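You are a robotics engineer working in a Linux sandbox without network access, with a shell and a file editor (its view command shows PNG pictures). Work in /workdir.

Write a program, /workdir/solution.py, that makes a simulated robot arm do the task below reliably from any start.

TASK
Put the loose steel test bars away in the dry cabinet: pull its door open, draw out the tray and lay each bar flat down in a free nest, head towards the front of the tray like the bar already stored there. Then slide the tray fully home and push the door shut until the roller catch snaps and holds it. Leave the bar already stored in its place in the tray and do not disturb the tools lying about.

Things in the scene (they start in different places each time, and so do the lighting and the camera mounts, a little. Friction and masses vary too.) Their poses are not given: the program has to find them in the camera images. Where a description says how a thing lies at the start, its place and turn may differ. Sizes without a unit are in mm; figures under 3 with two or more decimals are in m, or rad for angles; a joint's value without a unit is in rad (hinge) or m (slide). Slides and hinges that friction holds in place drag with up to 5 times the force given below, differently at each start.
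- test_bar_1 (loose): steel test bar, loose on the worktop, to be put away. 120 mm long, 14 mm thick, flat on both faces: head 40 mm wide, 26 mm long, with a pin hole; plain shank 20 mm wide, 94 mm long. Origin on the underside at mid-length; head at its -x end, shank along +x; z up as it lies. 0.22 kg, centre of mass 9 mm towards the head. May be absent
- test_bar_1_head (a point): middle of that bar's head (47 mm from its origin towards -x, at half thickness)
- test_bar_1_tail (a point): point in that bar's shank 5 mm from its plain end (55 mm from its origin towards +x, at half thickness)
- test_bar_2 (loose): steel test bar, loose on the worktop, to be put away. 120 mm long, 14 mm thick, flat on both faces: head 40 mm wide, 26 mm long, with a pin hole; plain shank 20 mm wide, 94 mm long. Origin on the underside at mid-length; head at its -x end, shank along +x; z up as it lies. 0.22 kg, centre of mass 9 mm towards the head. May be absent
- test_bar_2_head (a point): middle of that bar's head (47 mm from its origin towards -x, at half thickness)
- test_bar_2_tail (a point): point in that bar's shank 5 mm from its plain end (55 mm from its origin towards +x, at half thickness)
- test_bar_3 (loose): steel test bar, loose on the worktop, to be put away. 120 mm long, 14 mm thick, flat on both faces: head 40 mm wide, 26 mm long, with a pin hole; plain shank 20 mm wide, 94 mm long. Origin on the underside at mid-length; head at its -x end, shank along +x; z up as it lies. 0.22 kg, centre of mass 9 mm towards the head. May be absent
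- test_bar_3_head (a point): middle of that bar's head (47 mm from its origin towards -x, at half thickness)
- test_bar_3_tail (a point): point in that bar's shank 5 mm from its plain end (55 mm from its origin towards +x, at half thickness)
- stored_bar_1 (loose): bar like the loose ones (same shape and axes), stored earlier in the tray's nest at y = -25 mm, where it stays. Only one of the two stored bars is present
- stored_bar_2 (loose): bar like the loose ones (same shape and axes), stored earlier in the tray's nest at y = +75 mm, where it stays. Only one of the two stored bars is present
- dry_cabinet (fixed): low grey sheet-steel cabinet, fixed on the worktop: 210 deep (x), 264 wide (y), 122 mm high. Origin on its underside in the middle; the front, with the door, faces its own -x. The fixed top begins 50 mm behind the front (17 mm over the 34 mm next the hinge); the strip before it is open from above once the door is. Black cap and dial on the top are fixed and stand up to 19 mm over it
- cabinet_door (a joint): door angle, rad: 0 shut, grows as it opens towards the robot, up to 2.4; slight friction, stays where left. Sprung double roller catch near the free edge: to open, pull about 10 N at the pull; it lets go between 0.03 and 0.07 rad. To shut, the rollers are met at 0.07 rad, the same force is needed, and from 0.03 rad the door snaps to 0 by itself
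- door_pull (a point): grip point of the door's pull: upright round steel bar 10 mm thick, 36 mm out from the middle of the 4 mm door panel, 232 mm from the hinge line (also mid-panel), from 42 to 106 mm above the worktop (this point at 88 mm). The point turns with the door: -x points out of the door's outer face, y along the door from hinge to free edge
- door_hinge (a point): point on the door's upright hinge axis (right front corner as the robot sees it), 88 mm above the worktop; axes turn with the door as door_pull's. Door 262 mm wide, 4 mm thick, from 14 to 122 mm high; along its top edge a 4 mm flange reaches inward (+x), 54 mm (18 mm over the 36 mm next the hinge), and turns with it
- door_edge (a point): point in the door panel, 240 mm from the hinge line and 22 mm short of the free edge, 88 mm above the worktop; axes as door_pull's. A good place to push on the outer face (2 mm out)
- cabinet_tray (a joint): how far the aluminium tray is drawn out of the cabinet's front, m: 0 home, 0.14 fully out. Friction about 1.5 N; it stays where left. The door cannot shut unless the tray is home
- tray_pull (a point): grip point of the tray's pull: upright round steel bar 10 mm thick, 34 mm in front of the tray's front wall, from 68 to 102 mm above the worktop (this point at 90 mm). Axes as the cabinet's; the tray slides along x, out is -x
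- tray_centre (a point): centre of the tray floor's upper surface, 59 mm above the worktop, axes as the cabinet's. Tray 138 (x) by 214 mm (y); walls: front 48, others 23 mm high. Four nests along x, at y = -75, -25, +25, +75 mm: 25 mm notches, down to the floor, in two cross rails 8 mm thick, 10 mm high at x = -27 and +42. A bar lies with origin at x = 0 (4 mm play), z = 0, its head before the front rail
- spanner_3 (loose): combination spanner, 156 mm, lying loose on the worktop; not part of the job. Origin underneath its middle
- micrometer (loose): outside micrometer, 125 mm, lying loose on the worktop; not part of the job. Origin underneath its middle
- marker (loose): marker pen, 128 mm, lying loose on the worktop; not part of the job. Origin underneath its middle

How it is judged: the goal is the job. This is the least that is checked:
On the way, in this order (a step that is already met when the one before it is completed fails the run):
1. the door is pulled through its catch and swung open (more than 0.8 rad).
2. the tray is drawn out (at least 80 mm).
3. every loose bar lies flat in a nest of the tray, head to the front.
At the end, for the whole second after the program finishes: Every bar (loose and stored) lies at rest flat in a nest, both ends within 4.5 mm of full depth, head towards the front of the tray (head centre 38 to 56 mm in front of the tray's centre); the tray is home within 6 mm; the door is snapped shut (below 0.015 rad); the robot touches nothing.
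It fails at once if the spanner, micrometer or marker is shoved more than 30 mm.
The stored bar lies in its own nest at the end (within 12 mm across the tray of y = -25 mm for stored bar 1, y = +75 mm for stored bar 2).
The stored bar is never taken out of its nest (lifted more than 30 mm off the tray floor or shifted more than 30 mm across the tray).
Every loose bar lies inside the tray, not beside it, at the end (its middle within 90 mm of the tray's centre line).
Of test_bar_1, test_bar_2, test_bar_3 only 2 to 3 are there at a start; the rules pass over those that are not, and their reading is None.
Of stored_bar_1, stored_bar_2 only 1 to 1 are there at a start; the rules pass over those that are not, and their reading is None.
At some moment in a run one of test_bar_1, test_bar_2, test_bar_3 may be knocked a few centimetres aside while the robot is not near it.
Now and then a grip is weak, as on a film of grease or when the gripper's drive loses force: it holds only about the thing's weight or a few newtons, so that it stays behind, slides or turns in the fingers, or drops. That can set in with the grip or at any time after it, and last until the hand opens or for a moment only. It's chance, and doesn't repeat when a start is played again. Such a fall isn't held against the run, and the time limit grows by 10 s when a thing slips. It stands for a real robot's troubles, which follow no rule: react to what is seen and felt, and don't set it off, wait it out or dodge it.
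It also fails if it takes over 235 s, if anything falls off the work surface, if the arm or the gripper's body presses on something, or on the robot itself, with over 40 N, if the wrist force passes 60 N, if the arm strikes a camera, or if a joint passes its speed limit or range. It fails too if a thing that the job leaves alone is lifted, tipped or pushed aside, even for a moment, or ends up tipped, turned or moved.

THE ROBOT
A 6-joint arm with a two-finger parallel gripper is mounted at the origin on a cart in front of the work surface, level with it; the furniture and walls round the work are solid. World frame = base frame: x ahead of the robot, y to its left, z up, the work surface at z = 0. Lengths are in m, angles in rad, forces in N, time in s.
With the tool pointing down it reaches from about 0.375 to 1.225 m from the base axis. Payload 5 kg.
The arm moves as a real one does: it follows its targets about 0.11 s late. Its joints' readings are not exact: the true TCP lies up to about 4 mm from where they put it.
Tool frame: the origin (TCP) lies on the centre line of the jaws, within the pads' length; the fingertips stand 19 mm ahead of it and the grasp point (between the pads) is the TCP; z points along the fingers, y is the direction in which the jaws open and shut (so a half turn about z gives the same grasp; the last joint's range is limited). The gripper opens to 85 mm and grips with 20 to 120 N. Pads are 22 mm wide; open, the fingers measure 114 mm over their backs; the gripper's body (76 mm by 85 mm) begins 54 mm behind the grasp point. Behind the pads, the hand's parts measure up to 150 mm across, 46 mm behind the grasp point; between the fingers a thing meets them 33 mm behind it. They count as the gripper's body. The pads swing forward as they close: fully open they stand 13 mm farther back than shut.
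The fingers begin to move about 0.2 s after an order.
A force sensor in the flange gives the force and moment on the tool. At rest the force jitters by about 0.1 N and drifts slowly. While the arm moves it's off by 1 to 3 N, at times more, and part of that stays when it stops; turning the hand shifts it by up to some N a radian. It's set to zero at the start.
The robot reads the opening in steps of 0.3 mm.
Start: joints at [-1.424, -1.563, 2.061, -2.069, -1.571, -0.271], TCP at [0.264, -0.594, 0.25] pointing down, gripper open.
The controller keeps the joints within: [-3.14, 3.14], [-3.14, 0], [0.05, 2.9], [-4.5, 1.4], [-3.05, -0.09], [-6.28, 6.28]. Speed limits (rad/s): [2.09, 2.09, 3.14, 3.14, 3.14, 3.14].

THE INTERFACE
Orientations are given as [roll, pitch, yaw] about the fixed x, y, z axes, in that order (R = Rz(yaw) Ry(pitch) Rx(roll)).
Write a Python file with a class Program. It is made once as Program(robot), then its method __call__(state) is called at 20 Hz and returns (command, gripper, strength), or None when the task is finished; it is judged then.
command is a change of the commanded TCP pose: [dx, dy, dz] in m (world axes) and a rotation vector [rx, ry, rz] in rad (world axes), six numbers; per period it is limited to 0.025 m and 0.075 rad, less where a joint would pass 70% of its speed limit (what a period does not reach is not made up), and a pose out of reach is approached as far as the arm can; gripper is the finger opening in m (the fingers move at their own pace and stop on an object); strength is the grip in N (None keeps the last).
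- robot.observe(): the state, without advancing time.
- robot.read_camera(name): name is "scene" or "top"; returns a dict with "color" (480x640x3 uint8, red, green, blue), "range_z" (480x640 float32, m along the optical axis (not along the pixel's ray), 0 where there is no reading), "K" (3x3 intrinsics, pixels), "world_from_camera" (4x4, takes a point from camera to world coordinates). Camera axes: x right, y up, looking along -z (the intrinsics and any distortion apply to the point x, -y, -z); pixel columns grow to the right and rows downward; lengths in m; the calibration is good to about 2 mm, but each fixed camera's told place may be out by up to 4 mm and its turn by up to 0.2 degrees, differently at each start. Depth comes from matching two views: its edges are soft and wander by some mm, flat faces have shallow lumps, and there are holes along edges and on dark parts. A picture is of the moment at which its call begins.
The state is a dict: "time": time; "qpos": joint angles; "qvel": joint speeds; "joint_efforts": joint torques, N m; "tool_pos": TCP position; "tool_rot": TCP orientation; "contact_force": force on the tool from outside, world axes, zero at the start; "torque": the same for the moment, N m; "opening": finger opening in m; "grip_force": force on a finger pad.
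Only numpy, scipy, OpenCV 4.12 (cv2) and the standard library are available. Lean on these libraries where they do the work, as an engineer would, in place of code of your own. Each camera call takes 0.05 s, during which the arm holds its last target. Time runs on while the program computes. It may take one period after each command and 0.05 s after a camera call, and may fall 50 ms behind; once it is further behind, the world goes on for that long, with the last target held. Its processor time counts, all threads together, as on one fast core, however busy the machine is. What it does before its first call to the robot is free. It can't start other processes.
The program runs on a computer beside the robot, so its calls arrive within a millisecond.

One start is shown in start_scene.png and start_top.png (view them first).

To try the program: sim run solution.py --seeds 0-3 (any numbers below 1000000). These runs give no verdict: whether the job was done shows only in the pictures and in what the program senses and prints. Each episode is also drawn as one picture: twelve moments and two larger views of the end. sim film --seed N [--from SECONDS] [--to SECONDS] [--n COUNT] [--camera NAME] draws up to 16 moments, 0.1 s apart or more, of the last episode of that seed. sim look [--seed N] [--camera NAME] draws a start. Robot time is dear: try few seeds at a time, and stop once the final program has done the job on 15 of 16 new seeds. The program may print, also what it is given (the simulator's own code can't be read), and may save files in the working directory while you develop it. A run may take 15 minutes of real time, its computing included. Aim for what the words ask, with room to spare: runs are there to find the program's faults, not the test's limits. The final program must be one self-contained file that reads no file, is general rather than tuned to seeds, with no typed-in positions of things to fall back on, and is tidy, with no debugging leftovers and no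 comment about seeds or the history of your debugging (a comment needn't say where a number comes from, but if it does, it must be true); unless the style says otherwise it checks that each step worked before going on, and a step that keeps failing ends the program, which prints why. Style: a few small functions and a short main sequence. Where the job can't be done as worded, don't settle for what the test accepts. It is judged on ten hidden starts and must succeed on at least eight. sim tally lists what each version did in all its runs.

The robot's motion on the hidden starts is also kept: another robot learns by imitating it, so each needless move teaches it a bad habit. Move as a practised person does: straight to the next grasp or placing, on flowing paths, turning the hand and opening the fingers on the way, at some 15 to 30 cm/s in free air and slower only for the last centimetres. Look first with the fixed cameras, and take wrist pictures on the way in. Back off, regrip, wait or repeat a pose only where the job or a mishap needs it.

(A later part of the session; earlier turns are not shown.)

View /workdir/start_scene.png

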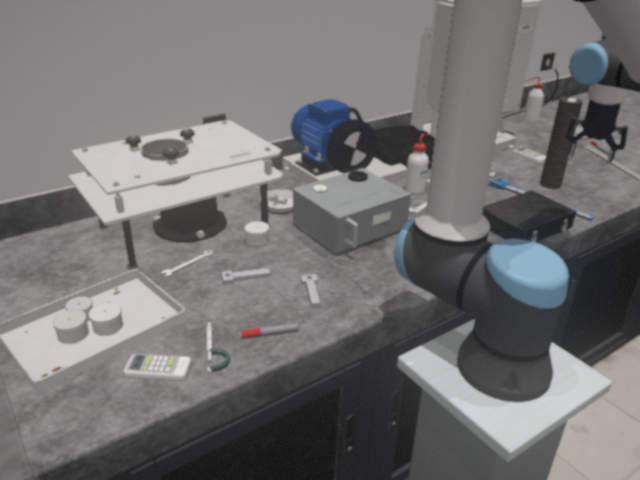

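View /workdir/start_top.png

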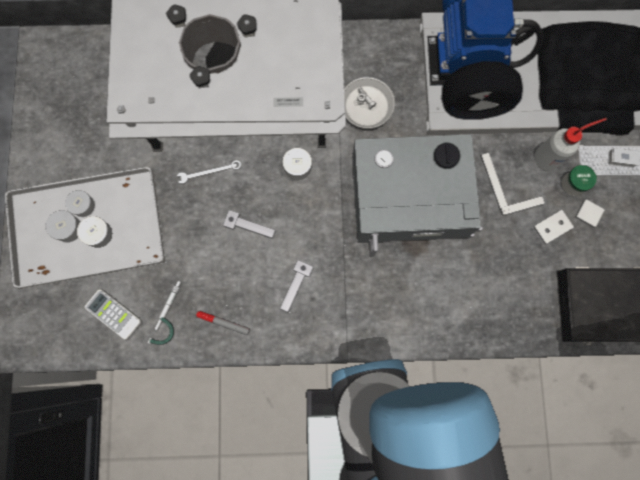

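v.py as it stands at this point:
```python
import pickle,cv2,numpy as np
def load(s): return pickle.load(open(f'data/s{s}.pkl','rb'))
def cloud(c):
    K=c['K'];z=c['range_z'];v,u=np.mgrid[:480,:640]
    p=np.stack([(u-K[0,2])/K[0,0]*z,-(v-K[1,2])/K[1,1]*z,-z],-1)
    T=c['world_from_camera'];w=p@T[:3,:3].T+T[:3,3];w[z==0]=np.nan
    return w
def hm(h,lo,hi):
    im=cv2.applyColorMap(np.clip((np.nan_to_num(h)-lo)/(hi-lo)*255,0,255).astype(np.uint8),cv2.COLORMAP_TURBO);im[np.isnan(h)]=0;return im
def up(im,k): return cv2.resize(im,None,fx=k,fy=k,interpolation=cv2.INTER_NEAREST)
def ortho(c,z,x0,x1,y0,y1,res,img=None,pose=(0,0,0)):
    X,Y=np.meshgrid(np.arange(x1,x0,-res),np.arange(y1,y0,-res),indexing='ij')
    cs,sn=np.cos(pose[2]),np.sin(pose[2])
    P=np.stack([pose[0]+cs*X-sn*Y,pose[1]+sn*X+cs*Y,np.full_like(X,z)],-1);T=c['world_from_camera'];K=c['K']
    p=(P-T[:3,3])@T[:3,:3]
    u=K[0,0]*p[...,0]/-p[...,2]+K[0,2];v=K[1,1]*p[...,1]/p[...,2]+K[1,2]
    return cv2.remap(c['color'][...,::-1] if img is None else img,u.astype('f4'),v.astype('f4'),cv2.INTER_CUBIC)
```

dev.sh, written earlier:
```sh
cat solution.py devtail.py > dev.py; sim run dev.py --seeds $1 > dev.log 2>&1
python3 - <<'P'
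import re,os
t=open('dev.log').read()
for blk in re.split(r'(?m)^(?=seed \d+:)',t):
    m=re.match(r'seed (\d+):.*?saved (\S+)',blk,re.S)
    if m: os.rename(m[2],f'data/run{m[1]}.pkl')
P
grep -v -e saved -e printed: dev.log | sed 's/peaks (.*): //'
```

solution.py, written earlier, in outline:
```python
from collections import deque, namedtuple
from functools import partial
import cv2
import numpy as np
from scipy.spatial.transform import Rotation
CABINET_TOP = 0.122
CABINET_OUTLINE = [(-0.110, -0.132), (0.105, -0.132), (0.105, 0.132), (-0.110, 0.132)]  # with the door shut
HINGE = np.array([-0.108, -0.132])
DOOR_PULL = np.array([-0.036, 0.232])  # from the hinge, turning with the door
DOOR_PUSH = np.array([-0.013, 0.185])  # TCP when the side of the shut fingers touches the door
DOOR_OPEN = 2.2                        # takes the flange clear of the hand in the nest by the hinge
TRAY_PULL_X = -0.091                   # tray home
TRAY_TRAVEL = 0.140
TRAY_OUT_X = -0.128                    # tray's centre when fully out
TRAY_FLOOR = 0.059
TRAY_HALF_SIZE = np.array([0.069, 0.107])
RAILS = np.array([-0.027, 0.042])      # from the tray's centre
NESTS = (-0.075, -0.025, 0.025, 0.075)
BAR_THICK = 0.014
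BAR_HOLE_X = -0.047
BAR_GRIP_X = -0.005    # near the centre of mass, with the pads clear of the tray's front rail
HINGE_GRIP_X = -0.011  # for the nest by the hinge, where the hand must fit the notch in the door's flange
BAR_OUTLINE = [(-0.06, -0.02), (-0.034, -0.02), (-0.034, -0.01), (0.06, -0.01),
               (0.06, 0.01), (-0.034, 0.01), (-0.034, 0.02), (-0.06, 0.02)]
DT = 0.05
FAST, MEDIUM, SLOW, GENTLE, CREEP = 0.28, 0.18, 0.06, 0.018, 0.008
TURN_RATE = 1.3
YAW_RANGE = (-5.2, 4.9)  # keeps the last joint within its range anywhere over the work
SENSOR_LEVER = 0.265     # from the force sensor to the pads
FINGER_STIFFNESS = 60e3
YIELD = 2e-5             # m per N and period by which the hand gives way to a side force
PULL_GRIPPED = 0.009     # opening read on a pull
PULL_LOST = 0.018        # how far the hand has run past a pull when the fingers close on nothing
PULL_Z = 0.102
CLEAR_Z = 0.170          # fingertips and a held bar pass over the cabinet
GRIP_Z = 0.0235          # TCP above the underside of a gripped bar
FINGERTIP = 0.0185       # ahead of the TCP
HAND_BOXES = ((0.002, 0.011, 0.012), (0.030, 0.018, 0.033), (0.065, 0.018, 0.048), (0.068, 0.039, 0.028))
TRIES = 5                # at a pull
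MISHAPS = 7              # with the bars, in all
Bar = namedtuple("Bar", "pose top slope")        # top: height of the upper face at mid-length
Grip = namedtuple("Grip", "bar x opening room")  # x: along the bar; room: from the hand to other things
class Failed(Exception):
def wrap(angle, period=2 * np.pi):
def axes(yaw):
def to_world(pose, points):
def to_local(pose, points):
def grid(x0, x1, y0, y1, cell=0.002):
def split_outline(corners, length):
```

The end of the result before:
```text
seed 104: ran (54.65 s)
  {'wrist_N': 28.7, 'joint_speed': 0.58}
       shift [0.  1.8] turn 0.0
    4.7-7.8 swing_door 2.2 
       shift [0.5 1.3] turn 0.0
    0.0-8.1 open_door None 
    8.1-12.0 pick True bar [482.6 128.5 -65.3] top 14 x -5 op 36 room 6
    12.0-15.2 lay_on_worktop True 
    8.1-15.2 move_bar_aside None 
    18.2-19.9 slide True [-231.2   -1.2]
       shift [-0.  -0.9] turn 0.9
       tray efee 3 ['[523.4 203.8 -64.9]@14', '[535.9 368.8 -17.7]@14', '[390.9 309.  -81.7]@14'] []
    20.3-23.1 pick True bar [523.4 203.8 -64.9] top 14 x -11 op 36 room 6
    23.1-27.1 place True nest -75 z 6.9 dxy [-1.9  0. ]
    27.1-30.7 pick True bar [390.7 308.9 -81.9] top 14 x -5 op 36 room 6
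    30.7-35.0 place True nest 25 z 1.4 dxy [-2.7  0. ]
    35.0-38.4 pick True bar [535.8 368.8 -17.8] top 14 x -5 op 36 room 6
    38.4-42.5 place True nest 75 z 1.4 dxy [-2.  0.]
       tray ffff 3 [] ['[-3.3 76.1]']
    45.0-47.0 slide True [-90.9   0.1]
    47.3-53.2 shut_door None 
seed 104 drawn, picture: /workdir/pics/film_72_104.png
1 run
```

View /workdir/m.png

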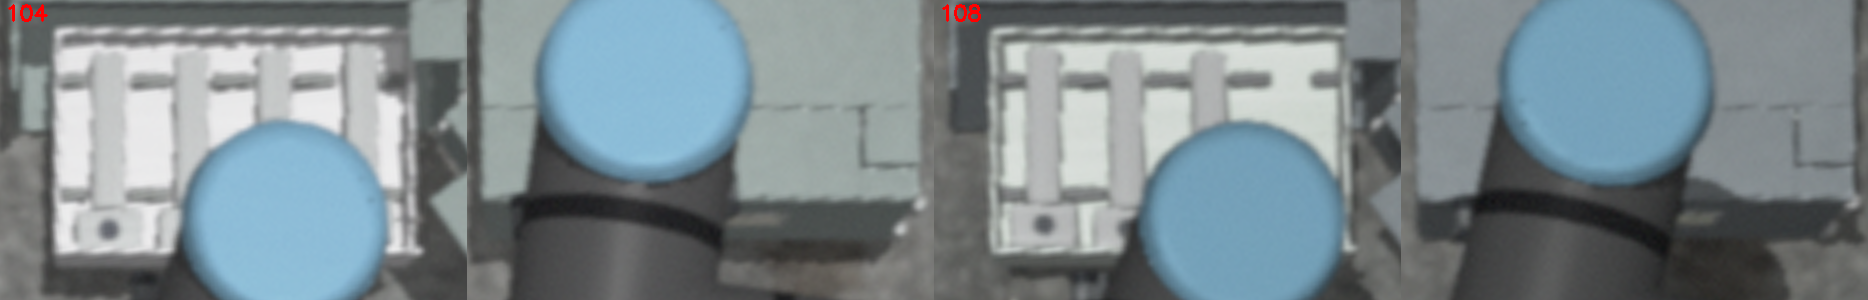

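```bash
cd /workdir && sim run solution.py --seeds 200-207 2>&1 | tee final_a.log
```

```text
seed 200: ran (48.25 s, 0.05 s of it while the program computed)
  peaks (forces smoothed over 0.04 s; joint_speed as a share of its limit): {'wrist_N': 29.3, 'joint_speed': 0.56}
seed 201: ran (41.15 s)
  peaks (forces smoothed over 0.04 s; joint_speed as a share of its limit): {'wrist_N': 29.47, 'joint_speed': 0.52}
seed 202: ran (48.65 s)
  peaks (forces smoothed over 0.04 s; joint_speed as a share of its limit): {'wrist_N': 30.14, 'joint_speed': 0.52}
seed 203: ran (41.7 s, 0.05 s of it while the program computed)
  peaks (forces smoothed over 0.04 s; joint_speed as a share of its limit): {'wrist_N': 29.55, 'joint_speed': 0.52}
seed 204: ran (54.05 s)
  peaks (forces smoothed over 0.04 s; joint_speed as a share of its limit): {'wrist_N': 28.7, 'joint_speed': 0.54}
seed 205: ran (51.55 s)
  peaks (forces smoothed over 0.04 s; joint_speed as a share of its limit): {'wrist_N': 29.56, 'joint_speed': 0.54}
seed 206: ran (57.55 s)
  peaks (forces smoothed over 0.04 s; joint_speed as a share of its limit): {'wrist_N': 29.69, 'joint_speed': 0.57}
seed 207: ran (40.6 s, 0.05 s of it while the program computed)
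  peaks (forces smoothed over 0.04 s; joint_speed as a share of its limit): {'wrist_N': 30.29, 'joint_speed': 0.53}
seed 200 drawn, picture: /workdir/pics/film_80_200.png
seed 201 drawn, picture: /workdir/pics/film_80_201.png
seed 202 drawn, picture: /workdir/pics/film_80_202.png
seed 203 drawn, picture: /workdir/pics/film_80_203.png
seed 204 drawn, picture: /workdir/pics/film_80_204.png
seed 205 drawn, picture: /workdir/pics/film_80_205.png
seed 206 drawn, picture: /workdir/pics/film_80_206.png
seed 207 drawn, picture: /workdir/pics/film_80_207.png
8 run
```

```bash
cd /workdir && sim run solution.py --seeds 208-215 2>&1 | tee final_b.log | grep -v drawn; sim tally | tail -4
```

View /workdir/pics/film_80_206.png

```text
seed 208: ran (48.45 s, 0.05 s of it while the program computed)
  peaks (forces smoothed over 0.04 s; joint_speed as a share of its limit): {'wrist_N': 29.74, 'joint_speed': 0.55}
seed 209: ran (50.95 s, 0.05 s of it while the program computed)
  peaks (forces smoothed over 0.04 s; joint_speed as a share of its limit): {'wrist_N': 29.34, 'joint_speed': 0.55}
seed 210: ran (43.2 s)
  peaks (forces smoothed over 0.04 s; joint_speed as a share of its limit): {'wrist_N': 29.64, 'joint_speed': 0.59}
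seed 211: ran (41.8 s, 0.05 s of it while the program computed)
  peaks (forces smoothed over 0.04 s; joint_speed as a share of its limit): {'wrist_N': 24.89, 'joint_speed': 0.53}
seed 212: ran (49.7 s)
  peaks (forces smoothed over 0.04 s; joint_speed as a share of its limit): {'wrist_N': 19.02, 'joint_speed': 0.48}
  printed:
    Stopped: 3 bar(s) could not be found, gripped or laid in a nest
seed 213: ran (49.5 s)
  peaks (forces smoothed over 0.04 s; joint_speed as a share of its limit): {'wrist_N': 29.6, 'joint_speed': 0.53}
seed 214: ran (53.15 s)
  peaks (forces smoothed over 0.04 s; joint_speed as a share of its limit): {'wrist_N': 24.19, 'joint_speed': 0.61}
seed 215: ran (50.8 s)
  peaks (forces smoothed over 0.04 s; joint_speed as a share of its limit): {'wrist_N': 22.73, 'joint_speed': 0.54}
8 run
version 20, solution.py: 16 runs, on seeds 100-115; peak wrist force 32 N, highest fall 3 mm, largest shift of a thing to be left alone 0 mm
version 21, dev.py: 2 runs, on seeds 104,108; peak wrist force 32 N, highest fall 3 mm, largest shift of a thing to be left alone 0 mm
version 22, dev.py: 1 runs, on seeds 104; peak wrist force 29 N, highest fall 3 mm, largest shift of a thing to be left alone 0 mm
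version 23, solution.py as it stands: 16 runs, on seeds 200-215; peak wrist force 30 N, highest fall 3 mm, largest shift of a thing to be left alone 0 mm
```

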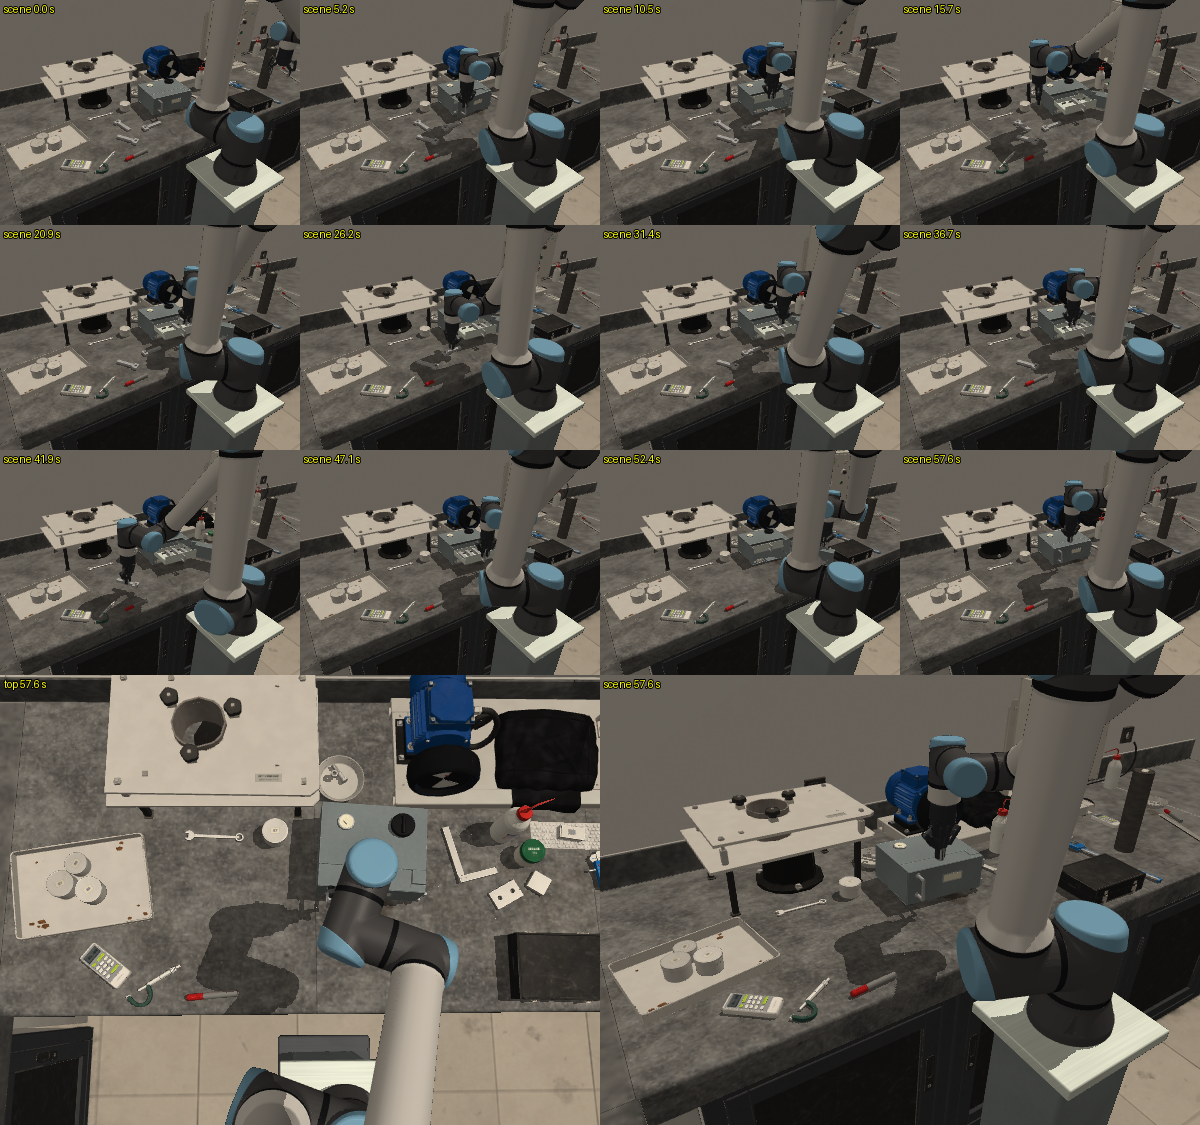

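```bash
cd /workdir && cp pics/film_*_212.png m212.png; ls pics | grep 212
```

View /workdir/m212.png

```text
film_88_212.png
```

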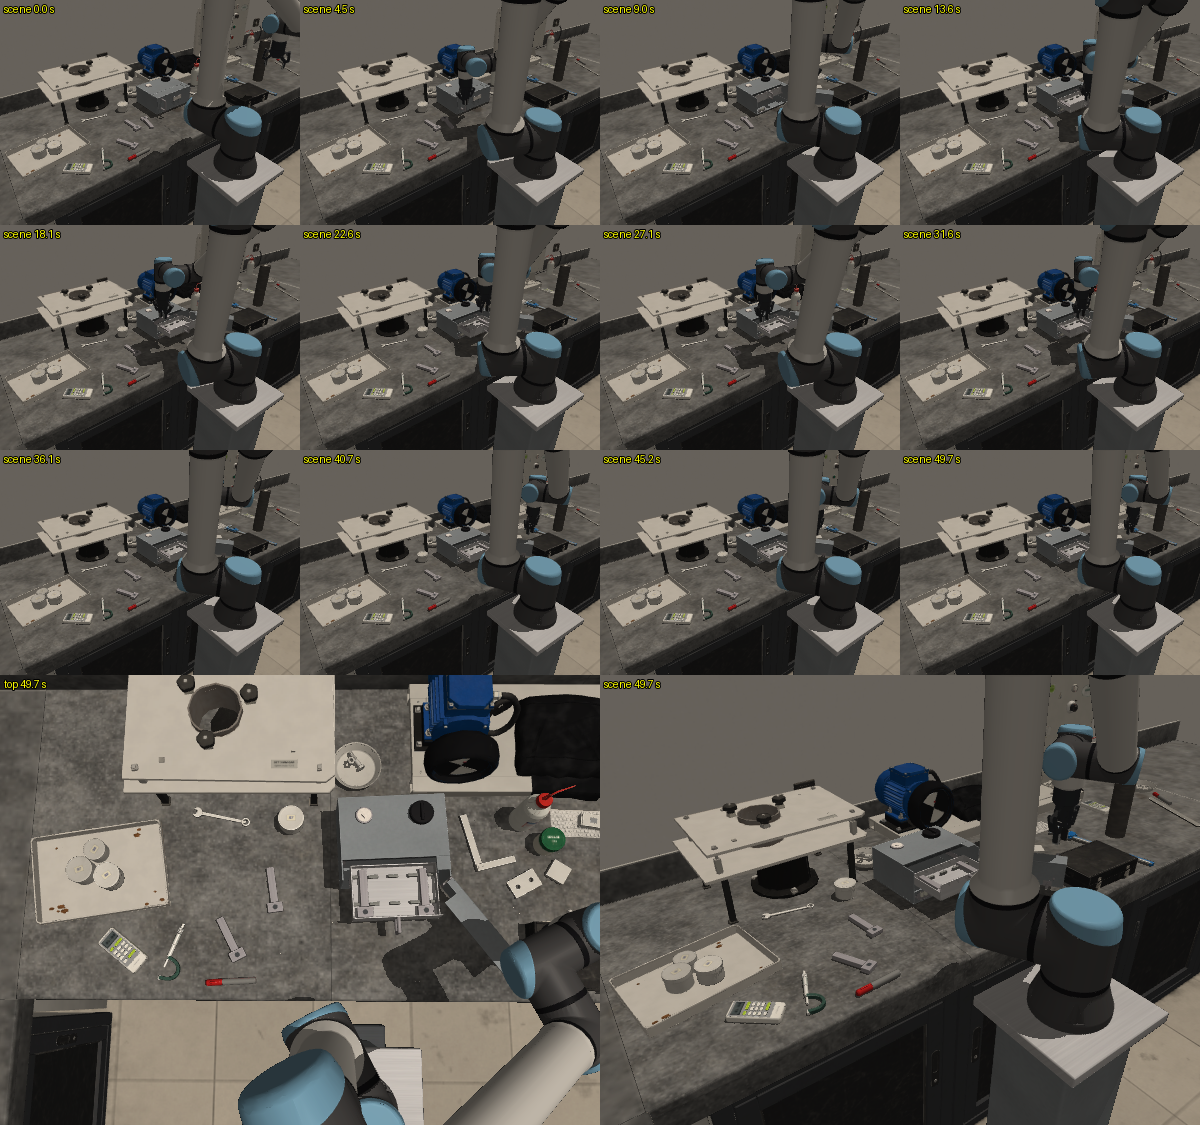

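```bash
cd /workdir && bash dev.sh 212; cat > t5.py <<'P'
import sys
from v import *
from solution import *
np.set_printoptions(precision=1,suppress=True,linewidth=220)
log,pics,cab,L=pickle.load(open('data/run212.pkl','rb'))
o=[]
for t,n,c in [pics[3],pics[-3]]:
    V=View(c,L)
    for y in NESTS:
        nest=np.r_[to_world(cab,(TRAY_OUT_X,y)),cab[2]]
        p=V.sample(V.height,to_world(nest,grid(-0.046,0.052,-0.008,0.008)),.073)
        print(t,y,nest_state(V,nest),p[::3,3:6].mean(1)*1e3-59)
    cc=dict(c,world_from_camera=V.T)
    o+=[ortho(cc,0.073,-.22,-.04,-.14,.14,.0006,pose=cab),hm(ortho(cc,0.073,-.22,-.04,-.14,.14,.0006,img=V.height,pose=cab),.045,.09)]
cv2.imwrite('m.png',np.vstack([np.hstack(o[:2]),np.hstack(o[2:])]))
P
python3 t5.py
```

View /workdir/m.png

```text
seed 212: ran (49.05 s)
  {'wrist_N': 23.84, 'joint_speed': 0.51}
       shift [-0.   4.1] turn 0.0
    4.4-7.5 swing_door 2.2 
       shift [2.4 0.8] turn 0.0
    0.0-7.8 open_door None 
    11.1-12.8 slide True [-231.    -1.1]
       shift [-0.  -0.3] turn 3.5
       tray eeef 3 ['[515.9 133.1 171.3]@14', '[550.1 219.1   8.4]@14', '[421.3 328.7  27.2]@14'] []
    13.1-16.1 pick True bar [515.9 133.1 171.3] top 14 x -11 op 36 room 6
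    16.1-21.7 place True nest -75 z 6.9 dxy [-4.9  0. ]
    21.7-25.1 pick True bar [550.  219.    8.2] top 14 x -5 op 36 room 6
    25.1-29.4 place True nest -25 z 1.4 dxy [-1.1  0.1]
    29.4-33.0 pick True bar [421.3 328.7  27.2] top 14 x -5 op 36 room 6
    33.0-37.3 place True nest 25 z 5.4 dxy [-0.8 -0.1]
       tray ffff 3 [] ['[ 2.1 74.2]']
    39.7-41.5 slide True [-91.1   0.1]
    41.9-47.6 shut_door None 
seed 212 drawn, picture: /workdir/pics/film_89_212.png
1 run
13.1 -0.075 empty [367.8 367.2 367.6 367.  365.9 365.2 363.6 358.8   nan  10.1   2.7   0.5  -0.3  -0.9   0.1  -1.4   1.3]
13.1 -0.025 empty [367.6 365.8 362.2 345.8 303.7   nan   nan   6.4   1.8  -1.    0.1  -0.   -2.2  -2.4  -1.8  -2.6  -2. ]
13.1 0.025 empty [-0.7 -0.3 -0.6  1.1  2.1  3.   2.9  3.   2.9  1.5  1.4  1.3  0.6  0.9  1.1  0.7  0.2]
13.1 0.075 full [14.1 14.  14.6 16.1 16.3 15.5 14.1 14.9 13.4 12.3 12.2 13.4 12.8 12.  11.4 11.5 10.5]
38.9 -0.075 full [369.  369.1 368.5 368.  368.  367.2 366.7 363.2 318.4 101.1  18.8  12.6  13.5  12.9  14.3  14.5  13.6]
38.9 -0.025 full [370.1 368.9 364.3 356.9   nan   nan   nan  15.5  13.1  11.2  13.4  12.4  12.9  12.8  12.8  11.9  10.8]
38.9 0.025 full [14.1 11.7 12.6 12.5 12.  12.5 12.1 11.7 11.8 12.1 13.2 12.6 12.3 12.4 10.6 11.7 11.9]
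38.9 0.075 full [14.6 14.5 14.  14.4 14.7 15.3 13.8 14.1 14.8 14.4 11.6 12.1 12.6 11.5 12.4 13.  11.8]
```

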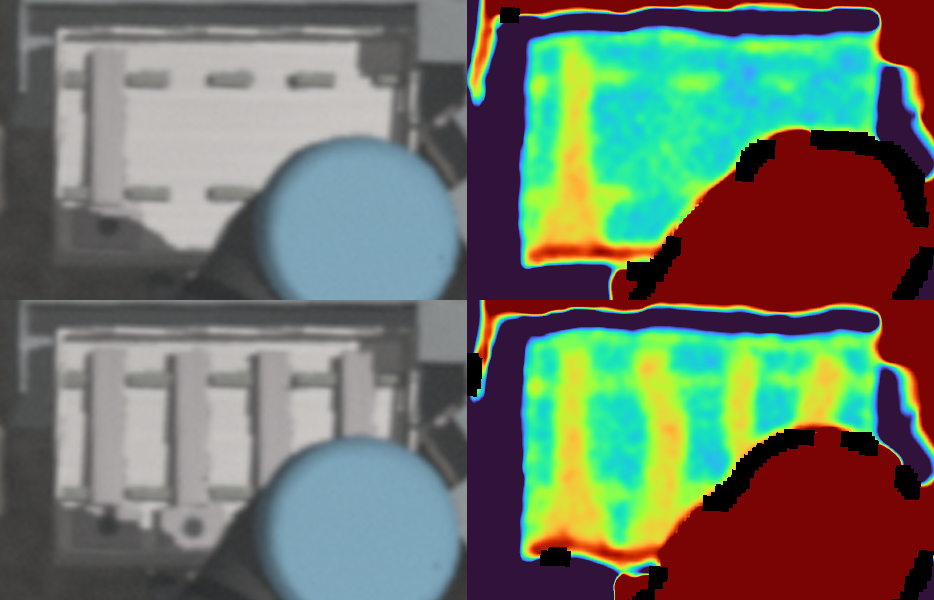

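```bash
cd /workdir && python3 - <<'P'
import cv2,numpy as np
im=cv2.imread('m212.png');g=cv2.imread('pics/film_89_212.png')
t=[cv2.resize(im[r*225+30:r*225+180,c*300+100:c*300+270],None,fx=2.4,fy=2.4,interpolation=cv2.INTER_CUBIC) for r in range(3) for c in range(4)]
a=np.vstack([np.hstack(t[i:i+4]) for i in (0,4,8)])
cv2.imwrite('m.png',a)
cv2.imwrite('m2.png',cv2.resize(im[830:980,300:500],None,fx=6,fy=6,interpolation=cv2.INTER_CUBIC))
P
```

View /workdir/m.png

View /workdir/m2.png

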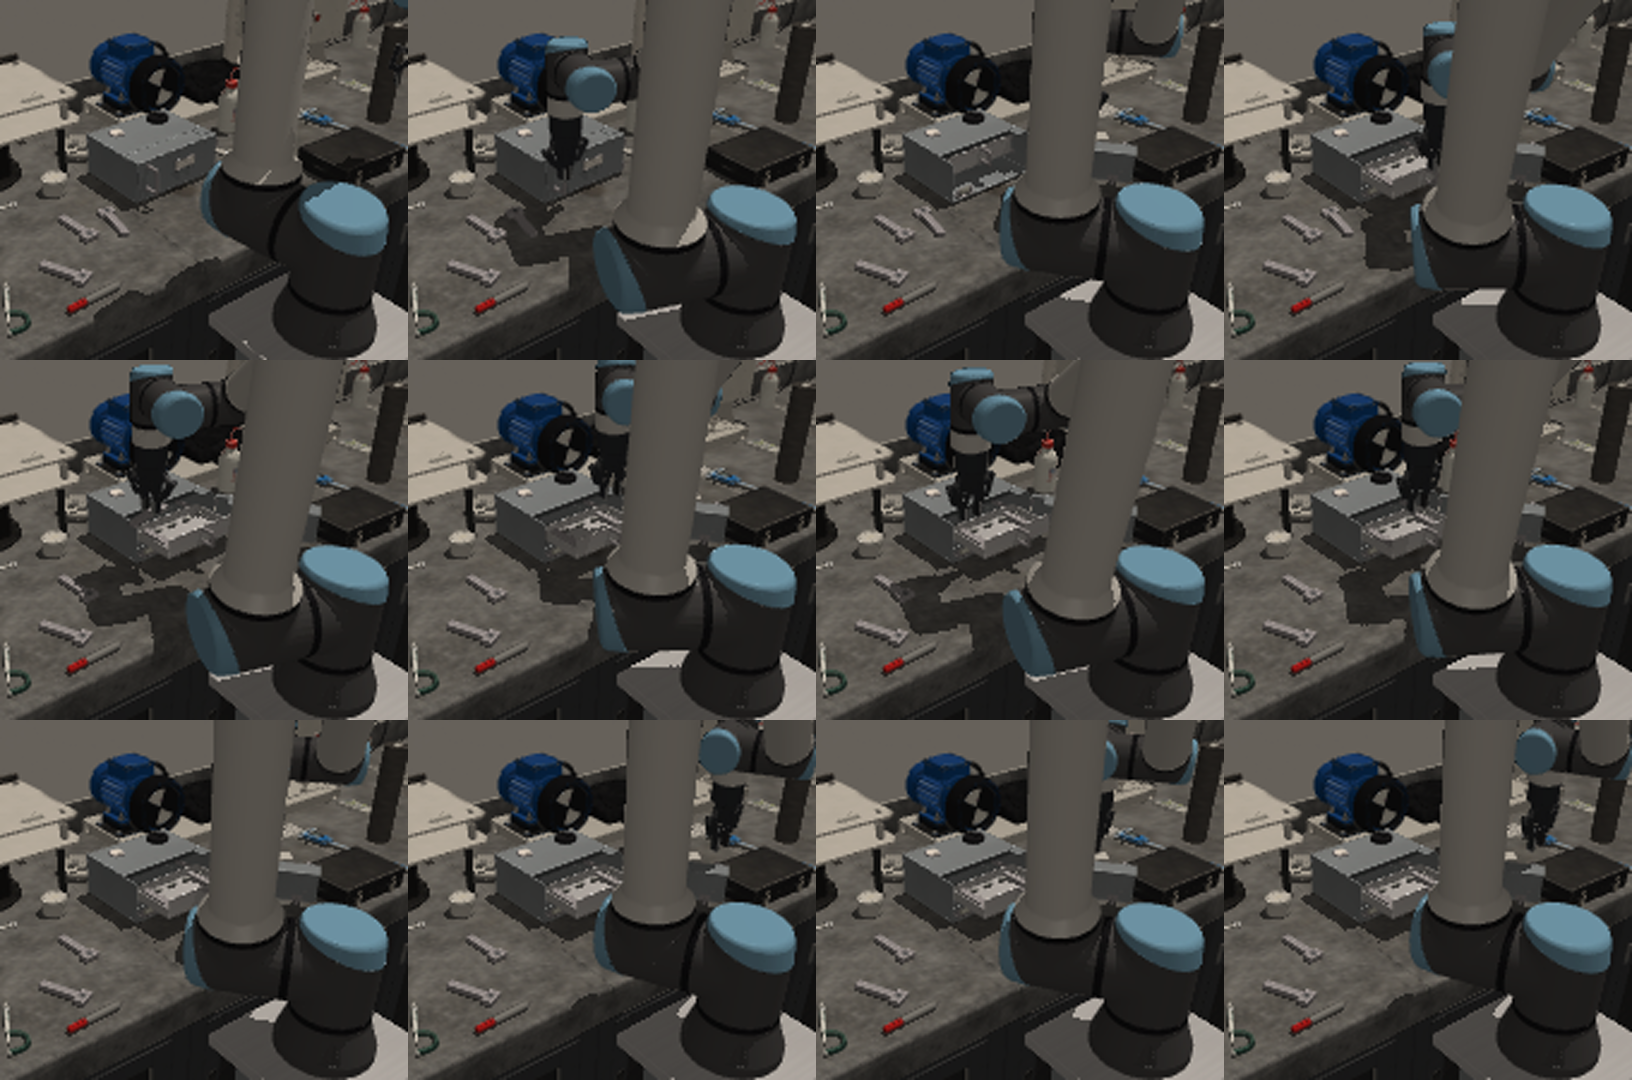

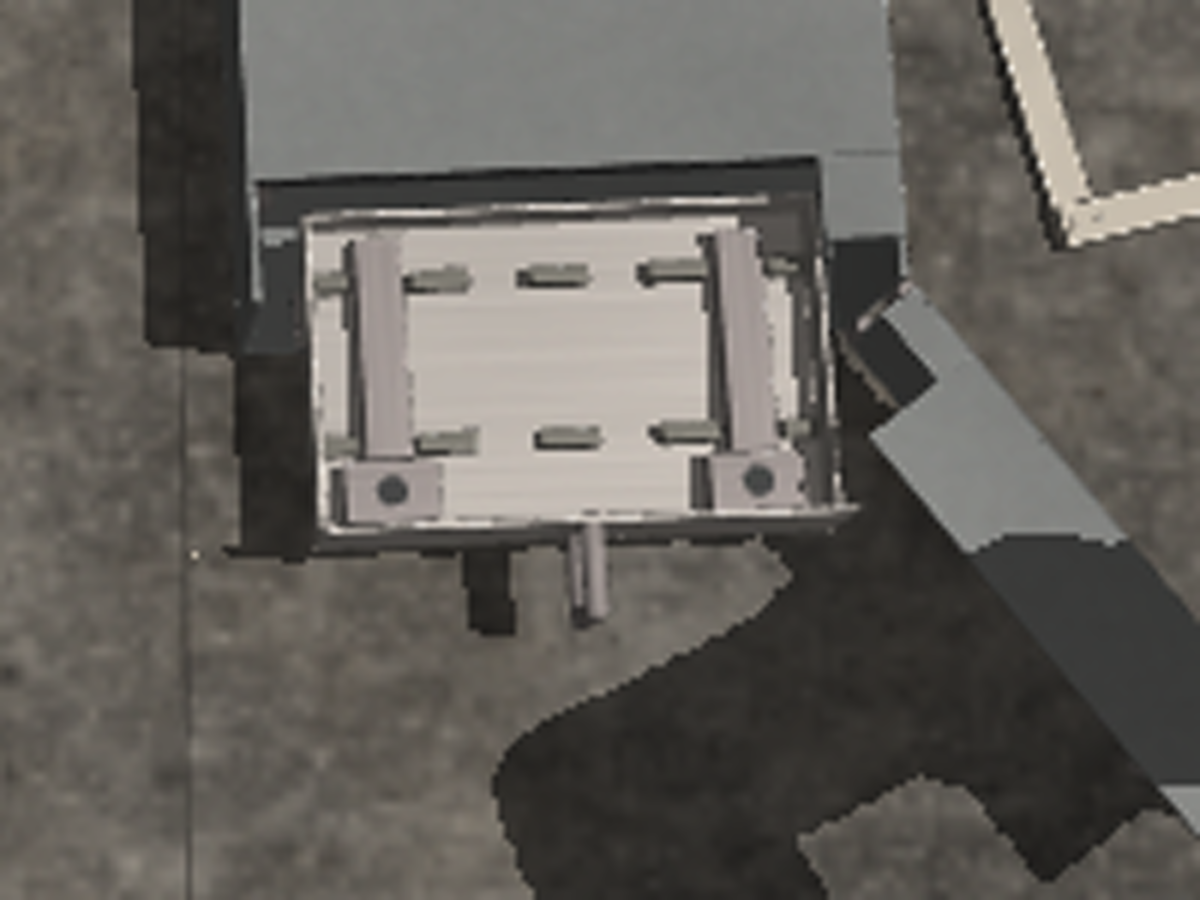

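```bash
cd /workdir && sim film --seed 212 --from 24.5 --to 24.5 --n 1 --camera top; cat > t6.py <<'P'
import glob
from v import *
from solution import *
np.set_printoptions(precision=0,suppress=True,linewidth=220)
# every later picture against each bar of the first picture: seen again? depth along its spine
miss=[]
for f in sorted(glob.glob('data/run*.pkl')):
    log,pics,cab,L=pickle.load(open(f,'rb'))
    tops=[p for p in pics if p[1]=='top']
    B0=find_bars(View(tops[0][2],L))
    for t,n,c in tops[1:]:
        V=View(c,L);B=find_bars(V)
        for b in B0:
            place=V.sample(V.height,to_world(b.pose,grid(-.07,.07,-.03,.03)),b.top)
            if not place.max()<.05: continue
            seen=any(np.linalg.norm(s.pose[:2]-b.pose[:2])<.003 and abs(wrap(s.pose[2]-b.pose[2]))<.05 for s in B)
            sp=V.sample(V.height,to_world(b.pose,grid(-.05,.048,-.004,.004)),b.top).reshape(5,-1).mean(1)*1e3
            miss.append((seen,sp.min()))
            if not seen and sp.max()>5: print(f,round(t,1),sp)
m=np.array(miss);print(len(m),np.percentile(m[m[:,0]>0,1],[0,1,5,50]).round(1).tolist())
P
python3 t6.py
```

```text
picture: /workdir/pics/part_5_212.png
data/run10.pkl 35.0 [12. 11.  1. -1. -1.]
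data/run10.pkl 35.8 [13.  9.  1.  2.  1.]
data/run15.pkl 24.8 [13. 13. 15. 15. 13.]
data/run15.pkl 25.7 [15. 14. 13. 16. 16.]
data/run18.pkl 28.9 [14. 14. 16. 15.  6.]
data/run8.pkl 20.1 [12.  8.  3.  1.  1.]
data/run8.pkl 20.1 [-1. -1.  1. 12. 12.]
data/run8.pkl 21.4 [12.  9.  3.  1.  2.]
data/run8.pkl 21.4 [ 1. -1.  1. 12. 11.]
data/run8.pkl 28.1 [-1. -1.  3. 14. 11.]
data/run9.pkl 53.2 [11. 13. 12. 12. 14.]
data/run9.pkl 55.2 [13. 13. 12. 11. 13.]
data/run9.pkl 57.5 [12. 12. 10. 10. 12.]
491 [7.4, 8.4, 9.4, 11.7]
```

```bash
cd /workdir && python3 - <<'P'
import cv2,numpy as np
a=cv2.imread('m212.png')[830:980,300:500];b=cv2.imread('pics/part_5_212.png');print(b.shape)
cv2.imwrite('m2.png',np.hstack([cv2.resize(x,None,fx=4.5,fy=4.5,interpolation=cv2.INTER_CUBIC) for x in (a,b[155:305,300:500])]))
P
```

View /workdir/m2.png

```text
(450, 1200, 3)
```

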